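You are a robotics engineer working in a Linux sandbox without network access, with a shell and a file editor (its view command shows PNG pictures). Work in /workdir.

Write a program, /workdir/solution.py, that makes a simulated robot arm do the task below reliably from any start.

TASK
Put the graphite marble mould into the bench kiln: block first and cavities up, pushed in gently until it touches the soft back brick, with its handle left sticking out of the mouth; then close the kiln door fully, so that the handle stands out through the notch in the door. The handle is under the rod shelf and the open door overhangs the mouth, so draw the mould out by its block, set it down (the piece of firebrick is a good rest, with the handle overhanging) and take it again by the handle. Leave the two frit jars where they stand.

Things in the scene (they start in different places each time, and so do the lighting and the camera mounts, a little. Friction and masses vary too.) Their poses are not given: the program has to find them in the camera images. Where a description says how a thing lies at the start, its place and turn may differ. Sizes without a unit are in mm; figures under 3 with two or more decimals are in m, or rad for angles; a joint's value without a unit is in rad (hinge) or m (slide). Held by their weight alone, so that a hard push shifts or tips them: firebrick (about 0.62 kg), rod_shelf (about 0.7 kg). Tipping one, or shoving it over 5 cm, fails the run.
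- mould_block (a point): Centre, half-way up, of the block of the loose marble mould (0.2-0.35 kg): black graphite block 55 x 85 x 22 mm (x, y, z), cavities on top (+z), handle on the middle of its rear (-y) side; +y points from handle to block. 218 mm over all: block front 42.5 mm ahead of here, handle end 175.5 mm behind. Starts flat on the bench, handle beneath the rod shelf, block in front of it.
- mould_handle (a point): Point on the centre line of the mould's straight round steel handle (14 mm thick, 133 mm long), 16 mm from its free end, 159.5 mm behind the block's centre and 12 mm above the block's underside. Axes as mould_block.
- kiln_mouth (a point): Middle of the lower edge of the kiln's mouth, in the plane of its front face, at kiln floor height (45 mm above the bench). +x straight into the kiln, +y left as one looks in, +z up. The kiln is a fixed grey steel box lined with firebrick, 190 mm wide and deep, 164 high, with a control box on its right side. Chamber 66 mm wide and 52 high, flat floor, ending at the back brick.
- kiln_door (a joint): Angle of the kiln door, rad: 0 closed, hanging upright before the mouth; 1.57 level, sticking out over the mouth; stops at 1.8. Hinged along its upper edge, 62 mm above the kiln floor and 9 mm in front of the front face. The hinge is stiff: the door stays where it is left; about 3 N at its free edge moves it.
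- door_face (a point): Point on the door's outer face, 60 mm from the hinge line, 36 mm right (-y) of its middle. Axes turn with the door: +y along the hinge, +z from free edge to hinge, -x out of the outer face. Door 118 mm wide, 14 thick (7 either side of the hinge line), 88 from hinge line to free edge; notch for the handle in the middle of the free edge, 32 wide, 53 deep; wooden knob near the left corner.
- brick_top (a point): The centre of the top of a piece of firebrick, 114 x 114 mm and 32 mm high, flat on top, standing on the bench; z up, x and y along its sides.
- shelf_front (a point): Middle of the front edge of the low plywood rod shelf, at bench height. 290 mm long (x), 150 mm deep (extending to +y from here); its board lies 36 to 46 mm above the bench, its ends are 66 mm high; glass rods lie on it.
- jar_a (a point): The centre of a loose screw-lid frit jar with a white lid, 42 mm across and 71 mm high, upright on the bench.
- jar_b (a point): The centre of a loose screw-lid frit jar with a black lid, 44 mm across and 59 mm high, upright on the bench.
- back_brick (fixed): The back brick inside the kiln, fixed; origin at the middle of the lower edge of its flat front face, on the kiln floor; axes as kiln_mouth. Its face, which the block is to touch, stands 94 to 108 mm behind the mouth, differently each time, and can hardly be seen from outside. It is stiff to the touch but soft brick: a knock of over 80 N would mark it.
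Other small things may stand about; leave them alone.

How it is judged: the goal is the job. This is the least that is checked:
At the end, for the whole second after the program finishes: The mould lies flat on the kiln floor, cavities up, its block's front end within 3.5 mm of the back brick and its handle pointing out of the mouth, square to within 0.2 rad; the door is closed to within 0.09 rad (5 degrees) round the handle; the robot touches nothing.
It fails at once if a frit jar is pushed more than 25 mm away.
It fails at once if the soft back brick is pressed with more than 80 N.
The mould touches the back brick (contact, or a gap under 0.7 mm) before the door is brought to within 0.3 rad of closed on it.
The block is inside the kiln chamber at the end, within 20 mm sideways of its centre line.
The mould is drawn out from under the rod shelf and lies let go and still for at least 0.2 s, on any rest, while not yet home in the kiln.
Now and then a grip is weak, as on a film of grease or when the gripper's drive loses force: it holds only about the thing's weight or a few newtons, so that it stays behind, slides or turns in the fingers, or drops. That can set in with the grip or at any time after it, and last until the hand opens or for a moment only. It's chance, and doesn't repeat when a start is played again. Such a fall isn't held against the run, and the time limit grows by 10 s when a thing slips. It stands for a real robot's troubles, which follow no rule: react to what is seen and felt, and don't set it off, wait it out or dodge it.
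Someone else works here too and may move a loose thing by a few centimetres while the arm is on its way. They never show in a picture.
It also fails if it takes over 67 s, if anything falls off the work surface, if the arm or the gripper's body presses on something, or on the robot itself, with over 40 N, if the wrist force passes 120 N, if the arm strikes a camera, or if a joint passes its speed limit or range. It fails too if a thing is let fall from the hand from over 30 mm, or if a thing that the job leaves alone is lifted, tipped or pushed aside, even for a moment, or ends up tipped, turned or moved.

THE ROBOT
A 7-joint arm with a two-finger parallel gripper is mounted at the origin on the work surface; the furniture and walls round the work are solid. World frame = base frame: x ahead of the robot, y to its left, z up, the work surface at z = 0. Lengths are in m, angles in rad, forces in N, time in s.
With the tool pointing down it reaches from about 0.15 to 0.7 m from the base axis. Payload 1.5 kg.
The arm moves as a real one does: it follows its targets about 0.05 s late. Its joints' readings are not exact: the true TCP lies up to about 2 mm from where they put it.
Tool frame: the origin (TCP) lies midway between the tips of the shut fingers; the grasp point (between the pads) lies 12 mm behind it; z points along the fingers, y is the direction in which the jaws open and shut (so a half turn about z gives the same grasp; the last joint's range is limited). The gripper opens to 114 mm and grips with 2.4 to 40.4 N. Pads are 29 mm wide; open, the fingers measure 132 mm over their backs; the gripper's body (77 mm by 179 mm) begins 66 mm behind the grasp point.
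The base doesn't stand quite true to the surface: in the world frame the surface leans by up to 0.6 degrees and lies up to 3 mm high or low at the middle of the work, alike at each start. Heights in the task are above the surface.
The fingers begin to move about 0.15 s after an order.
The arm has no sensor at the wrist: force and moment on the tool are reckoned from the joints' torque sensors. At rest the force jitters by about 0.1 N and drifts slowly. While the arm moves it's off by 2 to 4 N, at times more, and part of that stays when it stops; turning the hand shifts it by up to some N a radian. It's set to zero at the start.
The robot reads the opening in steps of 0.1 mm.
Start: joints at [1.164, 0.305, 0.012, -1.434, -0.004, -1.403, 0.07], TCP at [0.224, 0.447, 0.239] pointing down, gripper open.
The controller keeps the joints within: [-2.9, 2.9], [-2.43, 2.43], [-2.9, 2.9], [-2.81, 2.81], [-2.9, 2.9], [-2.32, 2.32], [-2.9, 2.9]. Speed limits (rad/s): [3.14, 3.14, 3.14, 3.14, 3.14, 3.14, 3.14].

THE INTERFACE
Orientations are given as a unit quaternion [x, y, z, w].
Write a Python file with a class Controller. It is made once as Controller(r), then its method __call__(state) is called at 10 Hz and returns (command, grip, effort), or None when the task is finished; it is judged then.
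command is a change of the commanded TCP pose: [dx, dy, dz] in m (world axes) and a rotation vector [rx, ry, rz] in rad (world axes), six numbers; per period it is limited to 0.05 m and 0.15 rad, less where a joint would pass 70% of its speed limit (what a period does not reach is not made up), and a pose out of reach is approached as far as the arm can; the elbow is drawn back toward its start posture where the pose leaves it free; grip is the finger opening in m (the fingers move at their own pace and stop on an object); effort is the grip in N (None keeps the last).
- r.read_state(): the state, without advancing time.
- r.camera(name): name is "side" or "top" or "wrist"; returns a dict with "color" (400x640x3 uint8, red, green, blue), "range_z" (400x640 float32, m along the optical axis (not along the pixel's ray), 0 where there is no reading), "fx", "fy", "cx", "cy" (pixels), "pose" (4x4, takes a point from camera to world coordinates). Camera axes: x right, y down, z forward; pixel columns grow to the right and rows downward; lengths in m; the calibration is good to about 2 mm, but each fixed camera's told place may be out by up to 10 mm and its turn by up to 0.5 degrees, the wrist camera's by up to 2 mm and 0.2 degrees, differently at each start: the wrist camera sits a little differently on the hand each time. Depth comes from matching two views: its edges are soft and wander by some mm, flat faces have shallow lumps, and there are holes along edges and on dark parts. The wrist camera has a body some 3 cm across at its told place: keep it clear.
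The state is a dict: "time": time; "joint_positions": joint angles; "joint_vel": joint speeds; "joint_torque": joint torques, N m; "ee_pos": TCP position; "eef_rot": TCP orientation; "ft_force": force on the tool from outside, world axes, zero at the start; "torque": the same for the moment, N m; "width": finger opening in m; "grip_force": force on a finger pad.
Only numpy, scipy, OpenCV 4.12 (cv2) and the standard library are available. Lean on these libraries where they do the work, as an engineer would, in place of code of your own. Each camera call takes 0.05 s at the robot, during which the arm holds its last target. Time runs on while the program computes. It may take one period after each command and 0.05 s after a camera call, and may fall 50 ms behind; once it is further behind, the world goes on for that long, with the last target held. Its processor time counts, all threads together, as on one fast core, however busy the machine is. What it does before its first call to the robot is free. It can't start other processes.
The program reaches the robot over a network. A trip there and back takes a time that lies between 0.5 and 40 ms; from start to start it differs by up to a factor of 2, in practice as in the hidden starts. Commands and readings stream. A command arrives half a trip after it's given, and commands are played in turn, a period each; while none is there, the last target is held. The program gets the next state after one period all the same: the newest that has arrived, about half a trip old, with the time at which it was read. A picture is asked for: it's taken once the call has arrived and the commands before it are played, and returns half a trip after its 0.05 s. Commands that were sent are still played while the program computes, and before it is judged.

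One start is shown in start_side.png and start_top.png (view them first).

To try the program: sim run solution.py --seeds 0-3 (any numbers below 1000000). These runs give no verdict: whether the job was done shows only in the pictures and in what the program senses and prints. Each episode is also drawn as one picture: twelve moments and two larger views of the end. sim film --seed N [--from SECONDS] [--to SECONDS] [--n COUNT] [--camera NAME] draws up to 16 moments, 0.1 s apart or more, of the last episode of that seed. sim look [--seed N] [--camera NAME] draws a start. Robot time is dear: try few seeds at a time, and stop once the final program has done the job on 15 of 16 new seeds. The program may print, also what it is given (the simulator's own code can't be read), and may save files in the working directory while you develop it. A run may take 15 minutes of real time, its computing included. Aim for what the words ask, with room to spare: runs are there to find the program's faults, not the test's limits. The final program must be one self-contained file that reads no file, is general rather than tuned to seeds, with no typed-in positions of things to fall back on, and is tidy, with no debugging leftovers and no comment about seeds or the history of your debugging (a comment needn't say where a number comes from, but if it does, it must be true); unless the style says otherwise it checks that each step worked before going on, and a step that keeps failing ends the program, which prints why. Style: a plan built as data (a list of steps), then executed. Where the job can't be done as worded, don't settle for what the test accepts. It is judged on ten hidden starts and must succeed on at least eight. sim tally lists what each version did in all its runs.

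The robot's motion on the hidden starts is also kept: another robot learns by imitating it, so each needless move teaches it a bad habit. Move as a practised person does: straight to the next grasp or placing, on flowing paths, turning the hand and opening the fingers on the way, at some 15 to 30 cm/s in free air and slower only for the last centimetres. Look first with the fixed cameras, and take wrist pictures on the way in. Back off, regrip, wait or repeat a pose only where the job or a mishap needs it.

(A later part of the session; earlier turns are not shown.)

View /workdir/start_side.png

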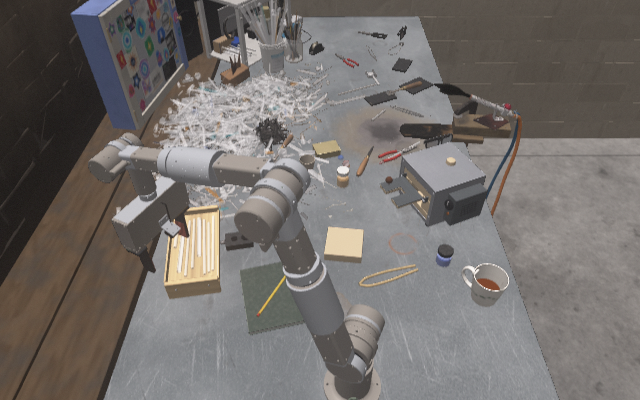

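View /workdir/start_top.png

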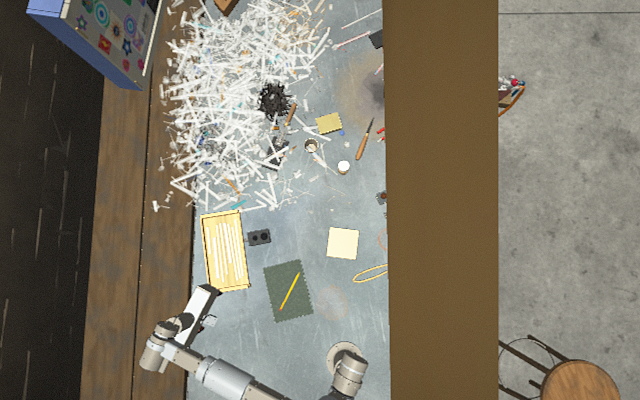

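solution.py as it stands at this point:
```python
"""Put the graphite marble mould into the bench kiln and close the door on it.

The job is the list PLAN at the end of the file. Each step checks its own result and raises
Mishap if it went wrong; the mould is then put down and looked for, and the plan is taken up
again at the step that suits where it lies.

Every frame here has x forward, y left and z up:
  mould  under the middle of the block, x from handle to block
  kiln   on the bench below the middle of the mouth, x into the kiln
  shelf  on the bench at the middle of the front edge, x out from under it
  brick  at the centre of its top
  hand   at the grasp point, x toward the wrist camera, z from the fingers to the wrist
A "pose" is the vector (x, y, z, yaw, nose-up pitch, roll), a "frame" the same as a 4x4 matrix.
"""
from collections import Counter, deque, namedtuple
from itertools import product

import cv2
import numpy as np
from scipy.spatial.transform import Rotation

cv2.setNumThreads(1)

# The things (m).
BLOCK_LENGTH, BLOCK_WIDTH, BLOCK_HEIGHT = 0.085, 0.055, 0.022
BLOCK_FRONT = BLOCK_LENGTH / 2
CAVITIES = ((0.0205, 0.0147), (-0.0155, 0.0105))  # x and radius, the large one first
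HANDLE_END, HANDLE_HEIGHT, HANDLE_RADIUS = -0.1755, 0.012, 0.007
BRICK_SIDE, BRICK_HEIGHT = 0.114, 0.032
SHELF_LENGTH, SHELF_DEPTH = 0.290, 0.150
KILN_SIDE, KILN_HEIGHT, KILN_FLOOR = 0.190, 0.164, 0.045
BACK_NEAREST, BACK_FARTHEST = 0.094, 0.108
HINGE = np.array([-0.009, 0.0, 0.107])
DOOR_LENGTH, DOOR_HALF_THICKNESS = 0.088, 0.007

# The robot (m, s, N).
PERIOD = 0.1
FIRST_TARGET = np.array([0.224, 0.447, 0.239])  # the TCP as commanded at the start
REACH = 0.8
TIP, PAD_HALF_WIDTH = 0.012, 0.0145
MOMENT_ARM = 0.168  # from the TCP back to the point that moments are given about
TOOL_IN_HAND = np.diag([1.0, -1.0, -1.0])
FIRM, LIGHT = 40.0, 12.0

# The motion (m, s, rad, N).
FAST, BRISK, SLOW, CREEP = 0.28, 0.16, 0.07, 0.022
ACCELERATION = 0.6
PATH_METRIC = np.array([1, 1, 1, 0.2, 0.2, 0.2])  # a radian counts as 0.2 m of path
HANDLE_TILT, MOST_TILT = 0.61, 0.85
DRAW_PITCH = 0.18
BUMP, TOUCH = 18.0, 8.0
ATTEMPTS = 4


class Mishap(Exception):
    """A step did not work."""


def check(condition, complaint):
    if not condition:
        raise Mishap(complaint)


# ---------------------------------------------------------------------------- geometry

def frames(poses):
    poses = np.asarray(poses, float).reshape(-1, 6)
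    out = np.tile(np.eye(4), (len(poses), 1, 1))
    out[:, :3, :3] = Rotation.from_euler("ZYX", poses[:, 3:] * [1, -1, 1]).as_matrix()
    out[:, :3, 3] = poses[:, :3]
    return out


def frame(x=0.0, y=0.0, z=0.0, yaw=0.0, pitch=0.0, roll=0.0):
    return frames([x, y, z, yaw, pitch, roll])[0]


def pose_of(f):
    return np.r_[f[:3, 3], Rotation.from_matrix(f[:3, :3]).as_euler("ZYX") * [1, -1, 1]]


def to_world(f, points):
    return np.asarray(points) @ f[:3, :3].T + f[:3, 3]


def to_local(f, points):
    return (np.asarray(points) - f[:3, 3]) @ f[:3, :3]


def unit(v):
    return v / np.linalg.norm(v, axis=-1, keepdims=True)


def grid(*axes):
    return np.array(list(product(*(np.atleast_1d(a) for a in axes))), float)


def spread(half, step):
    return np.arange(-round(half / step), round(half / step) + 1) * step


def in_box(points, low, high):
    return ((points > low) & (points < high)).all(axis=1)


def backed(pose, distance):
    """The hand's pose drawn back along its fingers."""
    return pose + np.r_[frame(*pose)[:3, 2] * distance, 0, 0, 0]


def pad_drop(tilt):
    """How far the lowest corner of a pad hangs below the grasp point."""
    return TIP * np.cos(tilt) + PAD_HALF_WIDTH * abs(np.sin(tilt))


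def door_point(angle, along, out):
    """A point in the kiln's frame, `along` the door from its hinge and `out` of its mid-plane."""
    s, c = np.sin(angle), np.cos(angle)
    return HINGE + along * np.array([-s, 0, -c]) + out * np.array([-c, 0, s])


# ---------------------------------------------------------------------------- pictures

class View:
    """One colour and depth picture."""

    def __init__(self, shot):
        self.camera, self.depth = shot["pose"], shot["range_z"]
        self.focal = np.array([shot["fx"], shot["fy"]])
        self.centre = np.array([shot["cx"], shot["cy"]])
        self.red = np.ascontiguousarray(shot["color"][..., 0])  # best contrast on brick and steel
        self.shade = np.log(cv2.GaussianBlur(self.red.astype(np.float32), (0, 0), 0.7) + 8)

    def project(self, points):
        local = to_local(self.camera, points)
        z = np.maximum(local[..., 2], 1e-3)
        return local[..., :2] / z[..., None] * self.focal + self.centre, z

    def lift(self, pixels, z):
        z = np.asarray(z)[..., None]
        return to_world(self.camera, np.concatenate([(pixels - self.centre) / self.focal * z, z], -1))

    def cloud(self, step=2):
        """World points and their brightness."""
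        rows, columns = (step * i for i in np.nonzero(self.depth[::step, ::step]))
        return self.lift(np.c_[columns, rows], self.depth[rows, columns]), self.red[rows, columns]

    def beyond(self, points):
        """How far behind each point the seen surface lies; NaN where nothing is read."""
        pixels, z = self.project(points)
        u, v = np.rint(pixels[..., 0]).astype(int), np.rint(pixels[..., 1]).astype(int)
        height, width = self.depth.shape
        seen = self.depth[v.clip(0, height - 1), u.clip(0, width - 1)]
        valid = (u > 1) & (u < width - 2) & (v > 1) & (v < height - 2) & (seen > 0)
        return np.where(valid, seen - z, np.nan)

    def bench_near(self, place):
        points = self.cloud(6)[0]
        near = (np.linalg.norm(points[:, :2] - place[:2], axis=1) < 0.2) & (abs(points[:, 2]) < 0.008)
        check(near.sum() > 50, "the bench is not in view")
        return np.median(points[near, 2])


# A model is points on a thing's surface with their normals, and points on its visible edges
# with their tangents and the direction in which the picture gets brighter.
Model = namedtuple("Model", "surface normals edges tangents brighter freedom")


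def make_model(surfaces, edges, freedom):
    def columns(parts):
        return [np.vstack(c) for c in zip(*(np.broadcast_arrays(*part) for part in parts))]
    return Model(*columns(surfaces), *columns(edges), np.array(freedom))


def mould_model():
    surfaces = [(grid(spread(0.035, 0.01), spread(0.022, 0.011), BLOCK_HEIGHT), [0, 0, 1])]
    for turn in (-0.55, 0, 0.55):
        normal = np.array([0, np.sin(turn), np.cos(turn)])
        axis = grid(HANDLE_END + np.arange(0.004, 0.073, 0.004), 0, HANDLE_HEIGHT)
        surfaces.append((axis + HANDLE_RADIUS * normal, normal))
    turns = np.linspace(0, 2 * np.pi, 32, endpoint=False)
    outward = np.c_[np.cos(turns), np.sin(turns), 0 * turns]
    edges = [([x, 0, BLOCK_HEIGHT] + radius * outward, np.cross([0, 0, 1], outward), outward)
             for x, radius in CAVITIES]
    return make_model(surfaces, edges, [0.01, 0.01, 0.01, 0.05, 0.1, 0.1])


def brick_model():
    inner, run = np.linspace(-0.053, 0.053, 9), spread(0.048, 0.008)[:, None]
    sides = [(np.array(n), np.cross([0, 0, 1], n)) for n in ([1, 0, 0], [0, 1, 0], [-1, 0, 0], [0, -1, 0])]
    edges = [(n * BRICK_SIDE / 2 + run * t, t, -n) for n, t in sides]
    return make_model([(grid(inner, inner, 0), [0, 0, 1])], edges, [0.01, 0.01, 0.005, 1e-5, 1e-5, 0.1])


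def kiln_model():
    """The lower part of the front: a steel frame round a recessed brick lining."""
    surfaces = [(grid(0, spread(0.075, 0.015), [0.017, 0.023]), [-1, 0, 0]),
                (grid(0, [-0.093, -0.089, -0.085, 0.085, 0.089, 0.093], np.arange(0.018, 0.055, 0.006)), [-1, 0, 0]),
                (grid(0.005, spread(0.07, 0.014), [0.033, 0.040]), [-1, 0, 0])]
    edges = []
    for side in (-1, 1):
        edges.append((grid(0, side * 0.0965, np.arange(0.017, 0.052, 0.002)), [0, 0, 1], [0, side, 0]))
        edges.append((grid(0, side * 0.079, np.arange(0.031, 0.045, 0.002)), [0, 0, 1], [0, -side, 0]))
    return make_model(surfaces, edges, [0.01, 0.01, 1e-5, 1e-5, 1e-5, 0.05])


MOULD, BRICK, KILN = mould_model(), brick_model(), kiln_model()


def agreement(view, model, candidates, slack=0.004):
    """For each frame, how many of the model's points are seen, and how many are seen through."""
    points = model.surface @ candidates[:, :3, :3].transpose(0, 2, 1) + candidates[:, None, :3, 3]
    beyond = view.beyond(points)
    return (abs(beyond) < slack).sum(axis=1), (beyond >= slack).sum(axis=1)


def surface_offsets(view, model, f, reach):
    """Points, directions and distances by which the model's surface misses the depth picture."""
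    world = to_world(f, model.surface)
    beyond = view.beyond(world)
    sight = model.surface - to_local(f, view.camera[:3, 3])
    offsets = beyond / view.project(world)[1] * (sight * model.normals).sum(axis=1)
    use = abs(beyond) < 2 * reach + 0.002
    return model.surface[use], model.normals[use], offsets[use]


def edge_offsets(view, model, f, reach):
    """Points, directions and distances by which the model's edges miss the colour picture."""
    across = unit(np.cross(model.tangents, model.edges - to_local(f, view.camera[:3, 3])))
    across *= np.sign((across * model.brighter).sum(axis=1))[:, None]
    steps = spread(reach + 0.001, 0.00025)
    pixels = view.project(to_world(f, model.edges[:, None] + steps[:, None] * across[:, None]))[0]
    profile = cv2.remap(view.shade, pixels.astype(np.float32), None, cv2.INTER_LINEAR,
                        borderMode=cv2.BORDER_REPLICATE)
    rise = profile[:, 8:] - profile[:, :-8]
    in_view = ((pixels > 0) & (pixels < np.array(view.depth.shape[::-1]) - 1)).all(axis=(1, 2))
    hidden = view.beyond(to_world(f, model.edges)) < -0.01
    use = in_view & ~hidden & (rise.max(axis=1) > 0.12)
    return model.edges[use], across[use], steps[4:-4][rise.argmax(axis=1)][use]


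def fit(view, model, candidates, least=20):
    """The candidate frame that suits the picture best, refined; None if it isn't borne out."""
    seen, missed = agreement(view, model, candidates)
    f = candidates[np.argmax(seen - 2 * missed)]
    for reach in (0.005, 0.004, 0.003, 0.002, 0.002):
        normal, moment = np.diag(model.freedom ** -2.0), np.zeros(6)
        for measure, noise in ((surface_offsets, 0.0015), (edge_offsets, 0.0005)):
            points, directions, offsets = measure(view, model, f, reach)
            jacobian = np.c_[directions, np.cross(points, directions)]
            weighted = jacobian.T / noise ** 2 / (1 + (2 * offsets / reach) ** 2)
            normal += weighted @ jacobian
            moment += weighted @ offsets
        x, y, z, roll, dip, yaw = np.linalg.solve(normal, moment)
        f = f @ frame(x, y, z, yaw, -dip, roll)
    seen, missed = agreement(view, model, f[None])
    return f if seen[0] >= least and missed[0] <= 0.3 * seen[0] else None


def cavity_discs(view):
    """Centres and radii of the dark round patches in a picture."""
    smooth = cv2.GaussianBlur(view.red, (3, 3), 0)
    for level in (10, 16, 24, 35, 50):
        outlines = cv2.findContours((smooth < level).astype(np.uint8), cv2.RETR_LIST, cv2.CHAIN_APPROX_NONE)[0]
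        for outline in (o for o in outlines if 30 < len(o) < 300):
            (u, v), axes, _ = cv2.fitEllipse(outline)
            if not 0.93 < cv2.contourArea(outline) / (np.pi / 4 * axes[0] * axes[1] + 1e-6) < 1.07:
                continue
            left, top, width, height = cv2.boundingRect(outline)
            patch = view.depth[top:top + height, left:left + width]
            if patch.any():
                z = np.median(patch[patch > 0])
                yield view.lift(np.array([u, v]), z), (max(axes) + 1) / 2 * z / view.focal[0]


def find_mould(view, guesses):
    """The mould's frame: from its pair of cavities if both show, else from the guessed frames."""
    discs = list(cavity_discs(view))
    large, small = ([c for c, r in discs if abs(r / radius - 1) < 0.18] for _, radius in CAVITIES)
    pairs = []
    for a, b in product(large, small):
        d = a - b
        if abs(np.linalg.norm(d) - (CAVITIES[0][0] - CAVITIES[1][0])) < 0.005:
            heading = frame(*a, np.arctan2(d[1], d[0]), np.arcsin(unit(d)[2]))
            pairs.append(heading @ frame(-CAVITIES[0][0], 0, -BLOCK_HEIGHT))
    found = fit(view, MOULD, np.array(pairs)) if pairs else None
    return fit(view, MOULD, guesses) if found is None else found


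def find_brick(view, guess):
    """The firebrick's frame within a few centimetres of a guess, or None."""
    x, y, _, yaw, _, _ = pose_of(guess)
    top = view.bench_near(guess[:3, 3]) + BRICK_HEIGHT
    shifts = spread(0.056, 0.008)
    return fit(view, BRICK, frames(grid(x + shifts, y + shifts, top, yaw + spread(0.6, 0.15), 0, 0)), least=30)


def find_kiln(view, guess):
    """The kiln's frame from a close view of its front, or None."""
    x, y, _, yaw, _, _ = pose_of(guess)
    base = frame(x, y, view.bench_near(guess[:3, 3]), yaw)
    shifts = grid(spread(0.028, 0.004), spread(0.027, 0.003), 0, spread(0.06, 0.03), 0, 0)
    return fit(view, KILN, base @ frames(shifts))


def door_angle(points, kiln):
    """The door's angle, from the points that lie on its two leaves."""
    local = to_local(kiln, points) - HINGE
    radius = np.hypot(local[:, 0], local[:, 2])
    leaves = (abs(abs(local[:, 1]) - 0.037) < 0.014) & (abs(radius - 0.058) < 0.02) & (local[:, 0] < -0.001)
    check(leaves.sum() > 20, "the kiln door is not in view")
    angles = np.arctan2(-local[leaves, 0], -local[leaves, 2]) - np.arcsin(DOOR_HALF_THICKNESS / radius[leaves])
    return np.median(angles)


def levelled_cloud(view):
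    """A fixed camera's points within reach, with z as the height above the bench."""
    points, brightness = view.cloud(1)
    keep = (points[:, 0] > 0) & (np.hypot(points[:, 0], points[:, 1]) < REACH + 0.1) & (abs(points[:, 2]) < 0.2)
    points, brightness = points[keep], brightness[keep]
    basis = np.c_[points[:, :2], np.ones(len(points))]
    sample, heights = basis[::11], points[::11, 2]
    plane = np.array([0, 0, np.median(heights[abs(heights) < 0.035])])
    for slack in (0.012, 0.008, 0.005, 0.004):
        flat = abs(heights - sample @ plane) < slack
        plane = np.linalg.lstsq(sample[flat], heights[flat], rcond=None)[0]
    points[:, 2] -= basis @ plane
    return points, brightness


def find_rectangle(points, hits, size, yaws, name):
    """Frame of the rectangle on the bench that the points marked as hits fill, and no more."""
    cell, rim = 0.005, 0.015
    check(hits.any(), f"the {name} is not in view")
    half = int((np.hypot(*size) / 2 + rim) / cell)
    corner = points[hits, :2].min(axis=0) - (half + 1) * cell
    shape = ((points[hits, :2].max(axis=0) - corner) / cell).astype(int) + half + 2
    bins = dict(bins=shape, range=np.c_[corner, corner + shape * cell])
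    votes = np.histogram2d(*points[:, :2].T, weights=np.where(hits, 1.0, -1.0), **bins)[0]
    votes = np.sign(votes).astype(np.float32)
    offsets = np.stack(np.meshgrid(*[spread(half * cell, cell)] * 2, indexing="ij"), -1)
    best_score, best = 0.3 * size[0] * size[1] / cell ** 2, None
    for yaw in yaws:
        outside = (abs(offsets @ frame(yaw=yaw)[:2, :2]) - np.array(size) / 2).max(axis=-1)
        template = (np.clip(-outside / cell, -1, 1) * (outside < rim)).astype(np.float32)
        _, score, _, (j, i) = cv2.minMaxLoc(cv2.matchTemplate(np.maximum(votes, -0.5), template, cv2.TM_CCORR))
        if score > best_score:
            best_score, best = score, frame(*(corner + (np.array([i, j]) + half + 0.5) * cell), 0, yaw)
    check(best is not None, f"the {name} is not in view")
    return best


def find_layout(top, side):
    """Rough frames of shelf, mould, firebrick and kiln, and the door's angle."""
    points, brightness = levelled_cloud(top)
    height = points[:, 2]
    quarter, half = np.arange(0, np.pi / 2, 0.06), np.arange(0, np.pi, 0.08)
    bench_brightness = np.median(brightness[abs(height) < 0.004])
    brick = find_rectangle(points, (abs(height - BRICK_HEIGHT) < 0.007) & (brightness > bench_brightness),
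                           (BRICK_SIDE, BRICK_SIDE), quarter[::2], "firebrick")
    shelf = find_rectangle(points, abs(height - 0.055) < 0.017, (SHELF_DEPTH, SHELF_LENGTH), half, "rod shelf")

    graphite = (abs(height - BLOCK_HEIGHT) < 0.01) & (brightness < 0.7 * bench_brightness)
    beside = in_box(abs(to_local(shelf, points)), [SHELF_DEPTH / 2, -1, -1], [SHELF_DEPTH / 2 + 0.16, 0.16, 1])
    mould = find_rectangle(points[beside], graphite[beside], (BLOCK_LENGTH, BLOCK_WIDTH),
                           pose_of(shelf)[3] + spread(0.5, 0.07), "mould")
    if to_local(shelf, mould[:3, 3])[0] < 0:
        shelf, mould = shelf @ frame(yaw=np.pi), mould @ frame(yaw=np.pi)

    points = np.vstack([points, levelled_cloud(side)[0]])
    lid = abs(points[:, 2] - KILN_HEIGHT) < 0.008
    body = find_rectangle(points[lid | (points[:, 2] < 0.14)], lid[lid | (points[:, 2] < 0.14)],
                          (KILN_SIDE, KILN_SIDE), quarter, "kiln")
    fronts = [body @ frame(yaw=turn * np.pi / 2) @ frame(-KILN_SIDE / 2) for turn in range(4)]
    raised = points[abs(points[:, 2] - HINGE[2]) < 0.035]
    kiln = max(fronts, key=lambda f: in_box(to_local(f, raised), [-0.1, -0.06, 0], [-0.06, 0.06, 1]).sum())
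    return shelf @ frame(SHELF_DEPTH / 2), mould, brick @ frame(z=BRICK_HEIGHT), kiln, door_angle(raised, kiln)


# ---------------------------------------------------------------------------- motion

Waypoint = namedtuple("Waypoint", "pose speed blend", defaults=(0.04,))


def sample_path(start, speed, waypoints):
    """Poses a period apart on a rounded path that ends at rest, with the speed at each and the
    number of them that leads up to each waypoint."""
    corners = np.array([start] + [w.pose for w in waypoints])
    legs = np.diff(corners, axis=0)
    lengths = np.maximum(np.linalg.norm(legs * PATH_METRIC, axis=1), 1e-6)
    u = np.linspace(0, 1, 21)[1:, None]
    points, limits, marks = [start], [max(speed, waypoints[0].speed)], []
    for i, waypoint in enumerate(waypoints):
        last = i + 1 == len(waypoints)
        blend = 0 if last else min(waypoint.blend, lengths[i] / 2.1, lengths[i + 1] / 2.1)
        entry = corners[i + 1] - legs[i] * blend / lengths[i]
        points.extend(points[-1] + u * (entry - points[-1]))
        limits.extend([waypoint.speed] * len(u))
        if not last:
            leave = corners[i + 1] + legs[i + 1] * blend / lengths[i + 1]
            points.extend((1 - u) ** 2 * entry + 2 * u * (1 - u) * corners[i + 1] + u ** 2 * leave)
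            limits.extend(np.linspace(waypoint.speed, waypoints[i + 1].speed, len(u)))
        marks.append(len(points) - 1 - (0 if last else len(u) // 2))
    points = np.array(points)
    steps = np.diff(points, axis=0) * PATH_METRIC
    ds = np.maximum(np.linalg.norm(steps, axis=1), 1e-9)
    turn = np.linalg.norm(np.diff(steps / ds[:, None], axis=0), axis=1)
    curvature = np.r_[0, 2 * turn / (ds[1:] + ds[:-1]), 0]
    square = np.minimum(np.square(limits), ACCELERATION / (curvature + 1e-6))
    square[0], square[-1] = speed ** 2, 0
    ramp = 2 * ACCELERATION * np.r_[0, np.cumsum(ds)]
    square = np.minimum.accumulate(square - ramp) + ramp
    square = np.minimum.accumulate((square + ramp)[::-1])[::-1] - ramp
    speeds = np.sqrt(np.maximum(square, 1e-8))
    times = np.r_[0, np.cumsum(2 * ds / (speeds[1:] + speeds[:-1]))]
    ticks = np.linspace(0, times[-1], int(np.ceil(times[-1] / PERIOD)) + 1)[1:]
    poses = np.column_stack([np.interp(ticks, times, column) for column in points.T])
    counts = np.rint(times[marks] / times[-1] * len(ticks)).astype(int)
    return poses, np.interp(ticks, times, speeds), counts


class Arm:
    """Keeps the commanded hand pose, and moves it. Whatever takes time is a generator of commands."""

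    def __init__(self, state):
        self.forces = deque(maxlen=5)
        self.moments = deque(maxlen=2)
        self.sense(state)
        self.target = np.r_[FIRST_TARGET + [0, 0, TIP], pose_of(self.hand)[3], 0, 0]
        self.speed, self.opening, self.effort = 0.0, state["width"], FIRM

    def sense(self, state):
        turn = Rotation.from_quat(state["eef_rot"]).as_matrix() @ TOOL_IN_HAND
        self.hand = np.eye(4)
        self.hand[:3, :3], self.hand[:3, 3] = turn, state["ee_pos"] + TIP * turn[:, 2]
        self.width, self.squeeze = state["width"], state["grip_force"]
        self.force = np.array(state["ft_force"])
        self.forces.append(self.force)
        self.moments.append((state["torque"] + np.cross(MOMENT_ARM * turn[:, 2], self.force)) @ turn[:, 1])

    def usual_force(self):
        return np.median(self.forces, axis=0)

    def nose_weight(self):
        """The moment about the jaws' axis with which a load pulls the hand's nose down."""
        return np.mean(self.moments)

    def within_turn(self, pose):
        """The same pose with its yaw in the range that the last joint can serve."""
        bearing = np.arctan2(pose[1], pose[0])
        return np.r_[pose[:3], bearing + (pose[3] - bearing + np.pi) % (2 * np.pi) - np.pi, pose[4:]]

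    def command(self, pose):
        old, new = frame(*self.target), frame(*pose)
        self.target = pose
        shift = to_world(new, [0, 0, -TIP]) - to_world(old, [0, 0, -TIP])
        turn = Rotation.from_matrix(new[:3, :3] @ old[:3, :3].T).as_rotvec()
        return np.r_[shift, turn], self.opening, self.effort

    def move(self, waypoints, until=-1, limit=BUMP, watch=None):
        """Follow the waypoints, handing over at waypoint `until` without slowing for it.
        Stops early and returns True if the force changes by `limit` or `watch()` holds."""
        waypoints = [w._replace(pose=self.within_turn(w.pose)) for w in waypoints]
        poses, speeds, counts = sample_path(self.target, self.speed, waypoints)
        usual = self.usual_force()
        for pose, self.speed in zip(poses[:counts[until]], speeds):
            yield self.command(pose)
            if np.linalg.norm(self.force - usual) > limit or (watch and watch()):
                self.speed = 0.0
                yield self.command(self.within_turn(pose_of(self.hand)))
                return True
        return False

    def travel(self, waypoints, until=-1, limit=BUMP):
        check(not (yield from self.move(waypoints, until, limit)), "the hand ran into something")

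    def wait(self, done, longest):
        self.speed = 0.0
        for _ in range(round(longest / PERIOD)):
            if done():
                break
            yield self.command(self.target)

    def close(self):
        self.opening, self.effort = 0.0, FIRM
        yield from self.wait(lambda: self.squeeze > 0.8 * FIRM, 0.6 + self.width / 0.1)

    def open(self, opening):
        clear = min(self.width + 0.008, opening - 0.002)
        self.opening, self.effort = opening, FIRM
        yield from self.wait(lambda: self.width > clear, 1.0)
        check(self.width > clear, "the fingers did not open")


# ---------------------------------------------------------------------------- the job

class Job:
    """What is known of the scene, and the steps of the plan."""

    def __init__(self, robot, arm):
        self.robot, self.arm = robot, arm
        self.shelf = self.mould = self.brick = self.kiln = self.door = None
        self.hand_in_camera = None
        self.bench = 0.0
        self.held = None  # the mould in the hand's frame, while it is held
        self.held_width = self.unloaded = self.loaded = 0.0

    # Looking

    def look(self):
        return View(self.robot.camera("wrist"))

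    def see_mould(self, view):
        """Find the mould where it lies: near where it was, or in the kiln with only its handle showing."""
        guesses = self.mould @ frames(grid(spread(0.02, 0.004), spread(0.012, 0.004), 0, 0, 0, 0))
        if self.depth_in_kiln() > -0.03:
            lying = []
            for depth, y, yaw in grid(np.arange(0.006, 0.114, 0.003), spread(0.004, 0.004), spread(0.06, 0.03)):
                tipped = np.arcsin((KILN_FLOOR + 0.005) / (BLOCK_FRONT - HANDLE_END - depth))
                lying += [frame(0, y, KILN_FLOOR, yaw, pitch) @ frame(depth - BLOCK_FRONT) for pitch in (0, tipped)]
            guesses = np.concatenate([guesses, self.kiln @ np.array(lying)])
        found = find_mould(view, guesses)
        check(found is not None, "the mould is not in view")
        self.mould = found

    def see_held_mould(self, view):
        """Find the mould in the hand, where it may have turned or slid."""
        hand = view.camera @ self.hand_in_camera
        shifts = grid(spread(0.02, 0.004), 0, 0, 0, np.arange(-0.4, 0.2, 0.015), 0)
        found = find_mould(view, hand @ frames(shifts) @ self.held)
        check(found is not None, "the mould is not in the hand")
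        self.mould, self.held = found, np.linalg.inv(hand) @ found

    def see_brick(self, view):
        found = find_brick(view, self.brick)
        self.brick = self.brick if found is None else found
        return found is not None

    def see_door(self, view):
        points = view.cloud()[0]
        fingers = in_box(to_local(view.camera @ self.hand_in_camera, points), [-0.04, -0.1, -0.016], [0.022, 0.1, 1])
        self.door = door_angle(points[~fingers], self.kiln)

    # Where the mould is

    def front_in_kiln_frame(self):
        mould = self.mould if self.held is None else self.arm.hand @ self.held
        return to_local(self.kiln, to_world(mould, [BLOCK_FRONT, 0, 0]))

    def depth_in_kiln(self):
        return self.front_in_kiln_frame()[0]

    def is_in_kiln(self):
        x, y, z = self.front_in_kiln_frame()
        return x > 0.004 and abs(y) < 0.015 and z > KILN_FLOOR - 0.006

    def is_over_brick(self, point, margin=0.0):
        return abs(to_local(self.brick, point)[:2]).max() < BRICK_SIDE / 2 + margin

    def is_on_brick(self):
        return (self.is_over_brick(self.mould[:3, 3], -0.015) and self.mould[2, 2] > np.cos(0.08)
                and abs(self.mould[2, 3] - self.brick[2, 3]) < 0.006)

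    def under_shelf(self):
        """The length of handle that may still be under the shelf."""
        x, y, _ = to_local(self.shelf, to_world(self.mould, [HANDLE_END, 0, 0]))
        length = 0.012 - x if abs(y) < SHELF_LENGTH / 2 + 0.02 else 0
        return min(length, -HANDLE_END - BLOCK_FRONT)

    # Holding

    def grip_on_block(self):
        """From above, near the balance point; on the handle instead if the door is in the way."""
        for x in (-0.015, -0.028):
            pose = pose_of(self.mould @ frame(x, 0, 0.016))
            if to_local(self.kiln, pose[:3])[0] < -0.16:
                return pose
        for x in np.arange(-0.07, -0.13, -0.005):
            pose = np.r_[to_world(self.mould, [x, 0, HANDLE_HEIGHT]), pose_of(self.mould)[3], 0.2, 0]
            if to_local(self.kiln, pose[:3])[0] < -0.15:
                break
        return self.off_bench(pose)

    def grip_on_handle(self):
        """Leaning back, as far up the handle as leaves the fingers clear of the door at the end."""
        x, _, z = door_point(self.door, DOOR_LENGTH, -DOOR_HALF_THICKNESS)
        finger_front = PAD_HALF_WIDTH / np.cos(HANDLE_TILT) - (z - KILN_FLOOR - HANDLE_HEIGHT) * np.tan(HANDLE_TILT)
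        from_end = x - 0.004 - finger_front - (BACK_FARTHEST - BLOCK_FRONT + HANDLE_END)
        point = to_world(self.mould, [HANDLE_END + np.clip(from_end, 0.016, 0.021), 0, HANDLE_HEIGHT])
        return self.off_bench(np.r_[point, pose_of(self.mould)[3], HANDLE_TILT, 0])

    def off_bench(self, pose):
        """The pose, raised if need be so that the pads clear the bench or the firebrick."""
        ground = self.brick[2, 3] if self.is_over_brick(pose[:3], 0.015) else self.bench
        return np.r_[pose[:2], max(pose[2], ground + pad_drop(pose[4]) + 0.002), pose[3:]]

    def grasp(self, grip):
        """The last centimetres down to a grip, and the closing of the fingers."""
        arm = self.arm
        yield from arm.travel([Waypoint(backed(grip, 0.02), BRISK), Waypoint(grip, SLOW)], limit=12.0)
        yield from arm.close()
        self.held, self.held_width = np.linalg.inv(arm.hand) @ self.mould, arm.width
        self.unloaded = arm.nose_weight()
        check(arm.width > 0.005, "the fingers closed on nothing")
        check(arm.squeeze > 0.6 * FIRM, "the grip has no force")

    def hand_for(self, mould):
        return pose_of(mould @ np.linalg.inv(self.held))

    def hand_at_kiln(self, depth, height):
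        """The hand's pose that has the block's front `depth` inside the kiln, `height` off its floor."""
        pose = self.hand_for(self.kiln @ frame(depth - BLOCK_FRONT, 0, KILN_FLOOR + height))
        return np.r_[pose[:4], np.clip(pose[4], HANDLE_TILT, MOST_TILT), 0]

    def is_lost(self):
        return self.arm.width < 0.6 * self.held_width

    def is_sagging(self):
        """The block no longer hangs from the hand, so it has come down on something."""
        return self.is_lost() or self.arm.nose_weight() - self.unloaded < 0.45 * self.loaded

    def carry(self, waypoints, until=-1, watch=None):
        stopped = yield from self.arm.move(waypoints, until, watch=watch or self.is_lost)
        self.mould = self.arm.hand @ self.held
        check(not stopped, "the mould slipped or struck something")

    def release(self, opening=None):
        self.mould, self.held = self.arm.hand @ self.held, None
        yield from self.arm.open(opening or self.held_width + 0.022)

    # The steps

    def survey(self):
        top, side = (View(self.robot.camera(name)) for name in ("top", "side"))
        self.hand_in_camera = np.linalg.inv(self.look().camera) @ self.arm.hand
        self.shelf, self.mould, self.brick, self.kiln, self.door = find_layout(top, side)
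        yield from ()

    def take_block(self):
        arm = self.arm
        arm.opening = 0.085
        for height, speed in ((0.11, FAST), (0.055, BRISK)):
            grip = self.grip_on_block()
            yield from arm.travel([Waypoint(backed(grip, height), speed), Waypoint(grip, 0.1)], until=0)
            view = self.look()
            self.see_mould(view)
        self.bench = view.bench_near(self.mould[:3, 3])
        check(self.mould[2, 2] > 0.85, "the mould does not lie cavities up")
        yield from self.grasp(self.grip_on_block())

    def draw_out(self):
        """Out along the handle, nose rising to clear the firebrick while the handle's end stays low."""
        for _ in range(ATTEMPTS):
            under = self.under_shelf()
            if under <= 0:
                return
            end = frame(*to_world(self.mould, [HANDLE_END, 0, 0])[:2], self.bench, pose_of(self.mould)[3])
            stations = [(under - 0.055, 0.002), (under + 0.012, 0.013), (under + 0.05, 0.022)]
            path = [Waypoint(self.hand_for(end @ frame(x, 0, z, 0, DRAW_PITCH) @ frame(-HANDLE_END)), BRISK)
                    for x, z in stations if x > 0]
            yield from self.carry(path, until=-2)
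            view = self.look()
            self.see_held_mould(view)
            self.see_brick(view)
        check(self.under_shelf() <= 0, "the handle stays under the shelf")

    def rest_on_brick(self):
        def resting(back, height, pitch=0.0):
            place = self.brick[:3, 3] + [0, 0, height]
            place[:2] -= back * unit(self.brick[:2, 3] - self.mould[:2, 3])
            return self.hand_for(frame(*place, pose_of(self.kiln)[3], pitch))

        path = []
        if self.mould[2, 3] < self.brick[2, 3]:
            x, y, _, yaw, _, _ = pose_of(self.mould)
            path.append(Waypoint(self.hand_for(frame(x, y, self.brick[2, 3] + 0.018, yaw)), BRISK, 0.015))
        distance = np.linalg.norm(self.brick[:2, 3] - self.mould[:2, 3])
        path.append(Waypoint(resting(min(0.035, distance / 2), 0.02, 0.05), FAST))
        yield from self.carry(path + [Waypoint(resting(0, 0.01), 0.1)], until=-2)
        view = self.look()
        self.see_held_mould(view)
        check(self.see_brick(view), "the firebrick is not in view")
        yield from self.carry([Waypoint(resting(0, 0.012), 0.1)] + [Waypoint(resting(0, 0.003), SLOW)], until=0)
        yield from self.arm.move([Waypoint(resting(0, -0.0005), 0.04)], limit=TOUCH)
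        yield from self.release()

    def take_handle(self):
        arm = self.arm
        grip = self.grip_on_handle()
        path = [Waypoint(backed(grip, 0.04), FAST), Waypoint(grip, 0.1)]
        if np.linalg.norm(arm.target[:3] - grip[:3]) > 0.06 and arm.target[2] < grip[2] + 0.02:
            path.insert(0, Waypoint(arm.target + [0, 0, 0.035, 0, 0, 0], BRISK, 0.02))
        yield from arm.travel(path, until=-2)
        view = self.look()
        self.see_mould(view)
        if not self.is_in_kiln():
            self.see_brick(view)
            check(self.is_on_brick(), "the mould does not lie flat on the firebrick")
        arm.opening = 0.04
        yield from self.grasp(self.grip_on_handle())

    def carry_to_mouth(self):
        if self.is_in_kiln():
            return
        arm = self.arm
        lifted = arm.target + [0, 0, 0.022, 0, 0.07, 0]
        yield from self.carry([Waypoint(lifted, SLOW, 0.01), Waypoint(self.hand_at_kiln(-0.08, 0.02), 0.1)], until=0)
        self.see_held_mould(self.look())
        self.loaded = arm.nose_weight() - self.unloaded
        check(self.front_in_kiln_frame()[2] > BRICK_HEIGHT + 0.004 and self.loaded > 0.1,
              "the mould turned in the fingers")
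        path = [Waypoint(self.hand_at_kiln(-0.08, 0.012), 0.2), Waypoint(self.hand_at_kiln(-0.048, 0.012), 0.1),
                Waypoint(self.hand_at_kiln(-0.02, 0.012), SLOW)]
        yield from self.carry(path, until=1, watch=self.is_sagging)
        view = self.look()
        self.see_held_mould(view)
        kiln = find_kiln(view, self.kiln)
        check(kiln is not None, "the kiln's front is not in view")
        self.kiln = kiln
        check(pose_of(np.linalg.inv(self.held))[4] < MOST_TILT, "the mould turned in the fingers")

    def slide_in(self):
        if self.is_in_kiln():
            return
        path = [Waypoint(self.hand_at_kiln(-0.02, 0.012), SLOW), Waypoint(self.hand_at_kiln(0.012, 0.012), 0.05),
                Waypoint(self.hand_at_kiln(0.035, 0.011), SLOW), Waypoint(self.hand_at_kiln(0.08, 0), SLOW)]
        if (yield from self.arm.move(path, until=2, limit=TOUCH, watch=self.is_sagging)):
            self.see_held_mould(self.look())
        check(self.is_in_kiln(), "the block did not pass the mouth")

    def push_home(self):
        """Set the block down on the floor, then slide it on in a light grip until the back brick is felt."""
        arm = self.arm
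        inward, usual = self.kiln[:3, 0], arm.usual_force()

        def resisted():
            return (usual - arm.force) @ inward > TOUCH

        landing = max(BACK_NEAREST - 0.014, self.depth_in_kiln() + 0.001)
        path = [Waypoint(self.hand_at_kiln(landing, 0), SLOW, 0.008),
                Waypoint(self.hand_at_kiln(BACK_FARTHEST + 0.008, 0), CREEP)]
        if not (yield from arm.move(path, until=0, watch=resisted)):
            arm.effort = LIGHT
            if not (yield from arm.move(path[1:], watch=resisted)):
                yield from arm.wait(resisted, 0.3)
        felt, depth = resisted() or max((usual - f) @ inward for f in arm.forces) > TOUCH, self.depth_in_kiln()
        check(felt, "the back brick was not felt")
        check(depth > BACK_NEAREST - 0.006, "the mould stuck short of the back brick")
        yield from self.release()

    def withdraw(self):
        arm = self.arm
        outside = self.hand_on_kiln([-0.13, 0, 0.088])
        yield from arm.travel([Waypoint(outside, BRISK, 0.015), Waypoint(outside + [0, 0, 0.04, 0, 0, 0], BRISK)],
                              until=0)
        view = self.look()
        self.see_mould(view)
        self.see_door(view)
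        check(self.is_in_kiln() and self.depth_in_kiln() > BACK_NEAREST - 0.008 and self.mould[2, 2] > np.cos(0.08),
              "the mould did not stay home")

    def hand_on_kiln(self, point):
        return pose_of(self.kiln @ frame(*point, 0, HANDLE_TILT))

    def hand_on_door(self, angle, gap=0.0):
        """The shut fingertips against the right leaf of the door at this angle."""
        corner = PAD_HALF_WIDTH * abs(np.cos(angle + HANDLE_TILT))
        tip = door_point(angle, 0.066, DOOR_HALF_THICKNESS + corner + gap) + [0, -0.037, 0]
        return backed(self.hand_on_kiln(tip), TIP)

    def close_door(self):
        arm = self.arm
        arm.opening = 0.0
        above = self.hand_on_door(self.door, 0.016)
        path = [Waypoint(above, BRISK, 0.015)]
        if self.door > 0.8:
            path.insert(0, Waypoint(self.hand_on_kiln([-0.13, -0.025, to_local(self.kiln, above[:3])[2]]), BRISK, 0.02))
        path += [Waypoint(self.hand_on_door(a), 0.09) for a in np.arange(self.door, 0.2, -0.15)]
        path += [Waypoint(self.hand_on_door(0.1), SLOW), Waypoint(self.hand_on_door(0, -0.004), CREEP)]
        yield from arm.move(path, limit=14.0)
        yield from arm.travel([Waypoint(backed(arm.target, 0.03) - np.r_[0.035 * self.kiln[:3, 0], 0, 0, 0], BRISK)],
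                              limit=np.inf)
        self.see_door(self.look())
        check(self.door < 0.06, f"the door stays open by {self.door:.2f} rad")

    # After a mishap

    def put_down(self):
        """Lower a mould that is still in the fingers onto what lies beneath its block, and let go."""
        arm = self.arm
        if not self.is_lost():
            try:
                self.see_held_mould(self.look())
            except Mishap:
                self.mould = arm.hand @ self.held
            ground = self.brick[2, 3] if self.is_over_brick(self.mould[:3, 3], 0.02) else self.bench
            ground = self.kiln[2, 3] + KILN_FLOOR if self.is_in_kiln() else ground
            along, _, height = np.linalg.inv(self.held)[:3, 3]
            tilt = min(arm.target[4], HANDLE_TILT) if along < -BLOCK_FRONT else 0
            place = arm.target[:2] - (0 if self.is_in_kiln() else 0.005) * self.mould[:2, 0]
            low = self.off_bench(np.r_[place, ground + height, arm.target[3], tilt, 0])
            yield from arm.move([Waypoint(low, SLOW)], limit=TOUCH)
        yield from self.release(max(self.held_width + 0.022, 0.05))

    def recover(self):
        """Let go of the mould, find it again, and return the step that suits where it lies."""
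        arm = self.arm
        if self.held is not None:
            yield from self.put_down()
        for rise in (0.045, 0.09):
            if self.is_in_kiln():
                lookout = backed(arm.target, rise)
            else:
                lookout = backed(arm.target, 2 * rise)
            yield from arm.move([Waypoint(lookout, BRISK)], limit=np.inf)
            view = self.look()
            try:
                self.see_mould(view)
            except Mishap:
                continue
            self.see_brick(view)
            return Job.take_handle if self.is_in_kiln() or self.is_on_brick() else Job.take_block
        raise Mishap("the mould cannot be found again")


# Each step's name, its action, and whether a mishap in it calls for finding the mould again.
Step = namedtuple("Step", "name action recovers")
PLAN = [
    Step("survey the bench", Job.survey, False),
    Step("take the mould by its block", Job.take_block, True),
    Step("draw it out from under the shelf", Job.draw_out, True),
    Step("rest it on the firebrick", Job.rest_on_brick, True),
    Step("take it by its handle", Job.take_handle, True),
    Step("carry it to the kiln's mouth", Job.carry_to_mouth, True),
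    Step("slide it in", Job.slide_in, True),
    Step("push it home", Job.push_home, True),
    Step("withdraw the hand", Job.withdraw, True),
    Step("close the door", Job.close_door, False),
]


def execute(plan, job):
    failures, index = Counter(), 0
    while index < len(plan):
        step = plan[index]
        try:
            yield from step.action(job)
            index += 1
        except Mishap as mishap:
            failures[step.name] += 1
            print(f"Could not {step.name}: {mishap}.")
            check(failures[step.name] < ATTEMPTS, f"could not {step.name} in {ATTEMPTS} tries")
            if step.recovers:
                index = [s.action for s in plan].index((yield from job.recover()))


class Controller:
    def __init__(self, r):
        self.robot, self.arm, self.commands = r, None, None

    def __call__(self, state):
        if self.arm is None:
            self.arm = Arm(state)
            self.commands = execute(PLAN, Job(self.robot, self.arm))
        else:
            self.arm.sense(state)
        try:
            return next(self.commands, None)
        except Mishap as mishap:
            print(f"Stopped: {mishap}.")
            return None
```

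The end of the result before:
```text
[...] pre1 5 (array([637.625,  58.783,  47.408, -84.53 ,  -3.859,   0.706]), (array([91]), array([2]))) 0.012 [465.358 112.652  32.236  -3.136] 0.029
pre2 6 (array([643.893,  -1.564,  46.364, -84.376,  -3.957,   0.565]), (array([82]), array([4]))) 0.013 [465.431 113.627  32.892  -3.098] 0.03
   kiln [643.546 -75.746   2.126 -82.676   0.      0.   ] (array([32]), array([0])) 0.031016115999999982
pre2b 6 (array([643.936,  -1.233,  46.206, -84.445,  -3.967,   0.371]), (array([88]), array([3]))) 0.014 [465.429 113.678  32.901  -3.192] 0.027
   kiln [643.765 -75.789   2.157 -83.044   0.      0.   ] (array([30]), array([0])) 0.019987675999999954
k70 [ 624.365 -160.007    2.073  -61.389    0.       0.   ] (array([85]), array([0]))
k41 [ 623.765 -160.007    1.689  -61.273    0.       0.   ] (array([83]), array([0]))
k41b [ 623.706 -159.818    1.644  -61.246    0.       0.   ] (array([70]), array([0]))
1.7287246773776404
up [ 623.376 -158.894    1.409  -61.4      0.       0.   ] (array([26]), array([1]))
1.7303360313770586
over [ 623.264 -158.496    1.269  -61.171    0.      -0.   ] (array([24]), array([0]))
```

```bash
cd /workdir; sed -i 's/, least=30)/, least=18)/; s/resting(0, -0.0005)/resting(0, 0.0005)/' solution.py
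cat > dev/tail.py <<'E'

# ---- dev logging
import pickle as _pk, os as _os
_Base=Controller
class _R:
    def __init__(s,r,c): s.r=r;s.c=c
    def camera(s,n):
        p=s.r.camera(n);s.c.pics.append((s.c.step,n,p,s.c.st));return p
class Controller(_Base):
    def __init__(s,r):
        s.pics=[];s.log=[];s.step='';s.notes=[];super().__init__(_R(r,s))
        def wrap(name):
            fn=getattr(Job,name)
            def w(job,*a):
                s.step=name;s.job=job;t=s.st['time']
                try: return (yield from fn(job,*a))
                finally:
                    try:
                        k=pose_of(np.linalg.inv(job.kiln)@job.mould)*[1e3,1e3,1e3,57.3,57.3,57.3]
                        s.notes.append('%5.1f %-15s front %s ypr %s door %.3f load %.2f'%(s.st['time'],name,(job.front_in_kiln_frame()*1e3).round(1),k[3:].round(1),job.door,job.loaded))
                    except Exception as e: s.notes.append(repr(e))
            setattr(Job,name,w);return w
        for i,p in enumerate(PLAN): PLAN[i]=p._replace(action=wrap(p.action.__name__))
        wrap('recover')
    def __call__(s,st):
        s.st=st
        try: out=super().__call__(st)
        except Exception:
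            import traceback;traceback.print_exc();print(traceback.format_exc());out=None
        j=getattr(s,'job',None)
        s.log.append(dict(st,step=s.step,target=s.arm.target.copy(),hand=s.arm.hand,nose=s.arm.nose_weight(),held=j and j.held,kiln=j and j.kiln,mould=j and j.mould,brick=j and j.brick))
        if out is None:
            tag='%06d'%(abs(s.pics[0][2]['pose'][0,3])*1e8%1e6)
            _pk.dump((s.log,s.pics),open(f'/workdir/data/r{tag}.pkl','wb'));print(tag);print('\n'.join(s.notes))
        return out
E
cat > dev/go.sh <<'E'
cd /workdir; cat solution.py dev/tail.py > dev/logged.py; sim run dev/logged.py --seeds $1
E
sh dev/go.sh 0-1
```

```text
seed 0: ran (47.07 s, 0.07 s of it while the program computed)
  peaks (forces smoothed over 0.04 s; joint_speed as a share of its limit): {'wrist_N': 5.93, 'joint_speed': 0.37}
  printed:
    Could not carry it to the kiln's mouth: the kiln's front is not in view.
    Could not carry it to the kiln's mouth: the kiln's front is not in view.
    Could not carry it to the kiln's mouth: the kiln's front is not in view.
    Could not carry it to the kiln's mouth: the kiln's front is not in view.
    Stopped: could not carry it to the kiln's mouth in 4 tries.
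    079121
      0.0 survey          front [-372.9  -76.8    0. ] ypr [-18.4  -0.    0. ] door 1.653 load 0.00
      4.6 take_block      front [-375.   -87.8    1.2] ypr [-19.2  -0.5   0.7] door 1.653 load 0.00
      5.6 draw_out        front [-268.3 -126.5   52.1] ypr [-19.5  10.8   0.3] door 1.653 load 0.00
      7.3 rest_on_brick   front [-170.7 -155.9   34.2] ypr [ 0.  -0.1  0.6] door 1.653 load 0.00
      9.7 take_handle     front [-169.7 -155.2   33.7] ypr [0.2 0.3 0.5] door 1.653 load 0.00
     11.5 carry_to_mouth  front [-58.3   1.6  51.4] ypr [ 0.4 -0.1  0.2] door 1.653 load 0.46
     13.6 recover         front [-55.9   1.7   2.2] ypr [0.4 0.3 0.6] door 1.653 load 0.46
     16.5 take_block      front [-56.4   1.6   2.4] ypr [0.3 0.5 0.9] door 1.653 load 0.46
     16.5 draw_out        front [-56.4   1.6   2.4] ypr [0.3 0.5 0.9] door 1.653 load 0.46
     19.0 rest_on_brick   front [-166.4 -157.6   34.1] ypr [-0.5  0.   0.2] door 1.653 load 0.46
     21.1 take_handle     front [-165.5 -157.    33.8] ypr [-0.6  0.4  0.4] door 1.653 load 0.46
     22.9 carry_to_mouth  front [-57.7   0.8  51.2] ypr [ 0.2 -0.2 -0.4] door 1.653 load 0.46
     25.0 recover         front [-55.3   0.7   2.2] ypr [-0.1  0.3  0.8] door 1.653 load 0.46
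     27.9 take_block      front [-55.8   0.3   2.4] ypr [-0.1  0.5  0.1] door 1.653 load 0.46
     27.9 draw_out        front [-55.8   0.3   2.4] ypr [-0.1  0.5  0.1] door 1.653 load 0.46
     30.3 rest_on_brick   front [-167.9 -156.8   35.2] ypr [-0.1 -0.1  0.2] door 1.653 load 0.46
     32.5 take_handle     front [-166.7 -156.3   34. ] ypr [-0.1  0.4  0.5] door 1.653 load 0.46
     34.3 carry_to_mouth  front [-57.6   1.   51.2] ypr [ 0.2 -0.2  0.1] door 1.653 load 0.44
     36.4 recover         front [-55.5   1.3   2.2] ypr [0.2 0.3 0.7] door 1.653 load 0.44
     39.3 take_block      front [-56.    1.1   2.5] ypr [0.3 0.6 0.3] door 1.653 load 0.44
     39.3 draw_out        front [-56.    1.1   2.5] ypr [0.3 0.6 0.3] door 1.653 load 0.44
     41.7 rest_on_brick   front [-167.9 -156.9   35.2] ypr [-0.1 -0.1  0.2] door 1.653 load 0.44
     43.9 take_handle     front [-166.7 -156.3   33.9] ypr [-0.2  0.3  0.4] door 1.653 load 0.44
     45.7 carry_to_mouth  front [-57.4   0.6  51.2] ypr [ 0.  -0.2 -0.3] door 1.653 load 0.47
seed 1: ran (25.6 s, 0.1 s of it while the program computed)
  peaks (forces smoothed over 0.04 s; joint_speed as a share of its limit): {'wrist_N': 19.73, 'joint_speed': 0.63}
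  printed:
    Could not close the door: the door stays open by 0.10 rad.
    Could not close the door: the door stays open by 0.10 rad.
    Could not close the door: the door stays open by 0.10 rad.
    Could not close the door: the door stays open by 0.10 rad.
    Stopped: could not close the door in 4 tries.
    564833
      0.0 survey          front [-488.   103.2    0. ] ypr [-19.5  -0.    0. ] door 1.666 load 0.00
      4.2 take_block      front [-473.8  102.8    0.9] ypr [-16.6  -0.    0.2] door 1.666 load 0.00
      5.2 draw_out        front [-364.9   70.5   51. ] ypr [-16.7  10.1  -0.1] door 1.666 load 0.00
      7.3 rest_on_brick   front [-200.9  -70.4   33.3] ypr [-0.  -0.   0.1] door 1.666 load 0.00
      9.7 take_handle     front [-199.8  -72.8   33.5] ypr [1.8 0.5 0.4] door 1.666 load 0.00
     11.3 carry_to_mouth  front [-44.   -9.5  56. ] ypr [ 2.1  0.  -0.1] door 1.666 load 0.49
     12.8 slide_in        front [34.1 -1.1 55.1] ypr [ 2.1  0.  -0.1] door 1.666 load 0.49
     14.8 push_home       front [95.7  1.6 43.2] ypr [-0.2 -0.2 -0. ] door 1.666 load 0.49
     15.2 withdraw        front [107.4   2.4  40.5] ypr [-0.  -1.  -0.9] door 1.727 load 0.49
     18.7 close_door      front [107.4   2.4  40.5] ypr [-0.  -1.  -0.9] door 0.098 load 0.49
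     20.5 close_door      front [107.4   2.4  40.5] ypr [-0.  -1.  -0.9] door 0.096 load 0.49
     22.4 close_door      front [107.4   2.4  40.5] ypr [-0.  -1.  -0.9] door 0.096 load 0.49
     24.2 close_door      front [107.4   2.4  40.5] ypr [-0.  -1.  -0.9] door 0.099 load 0.49
seed 0 drawn, picture: /workdir/pics/film_10_0.png
seed 1 drawn, picture: /workdir/pics/film_10_1.png
2 run
```

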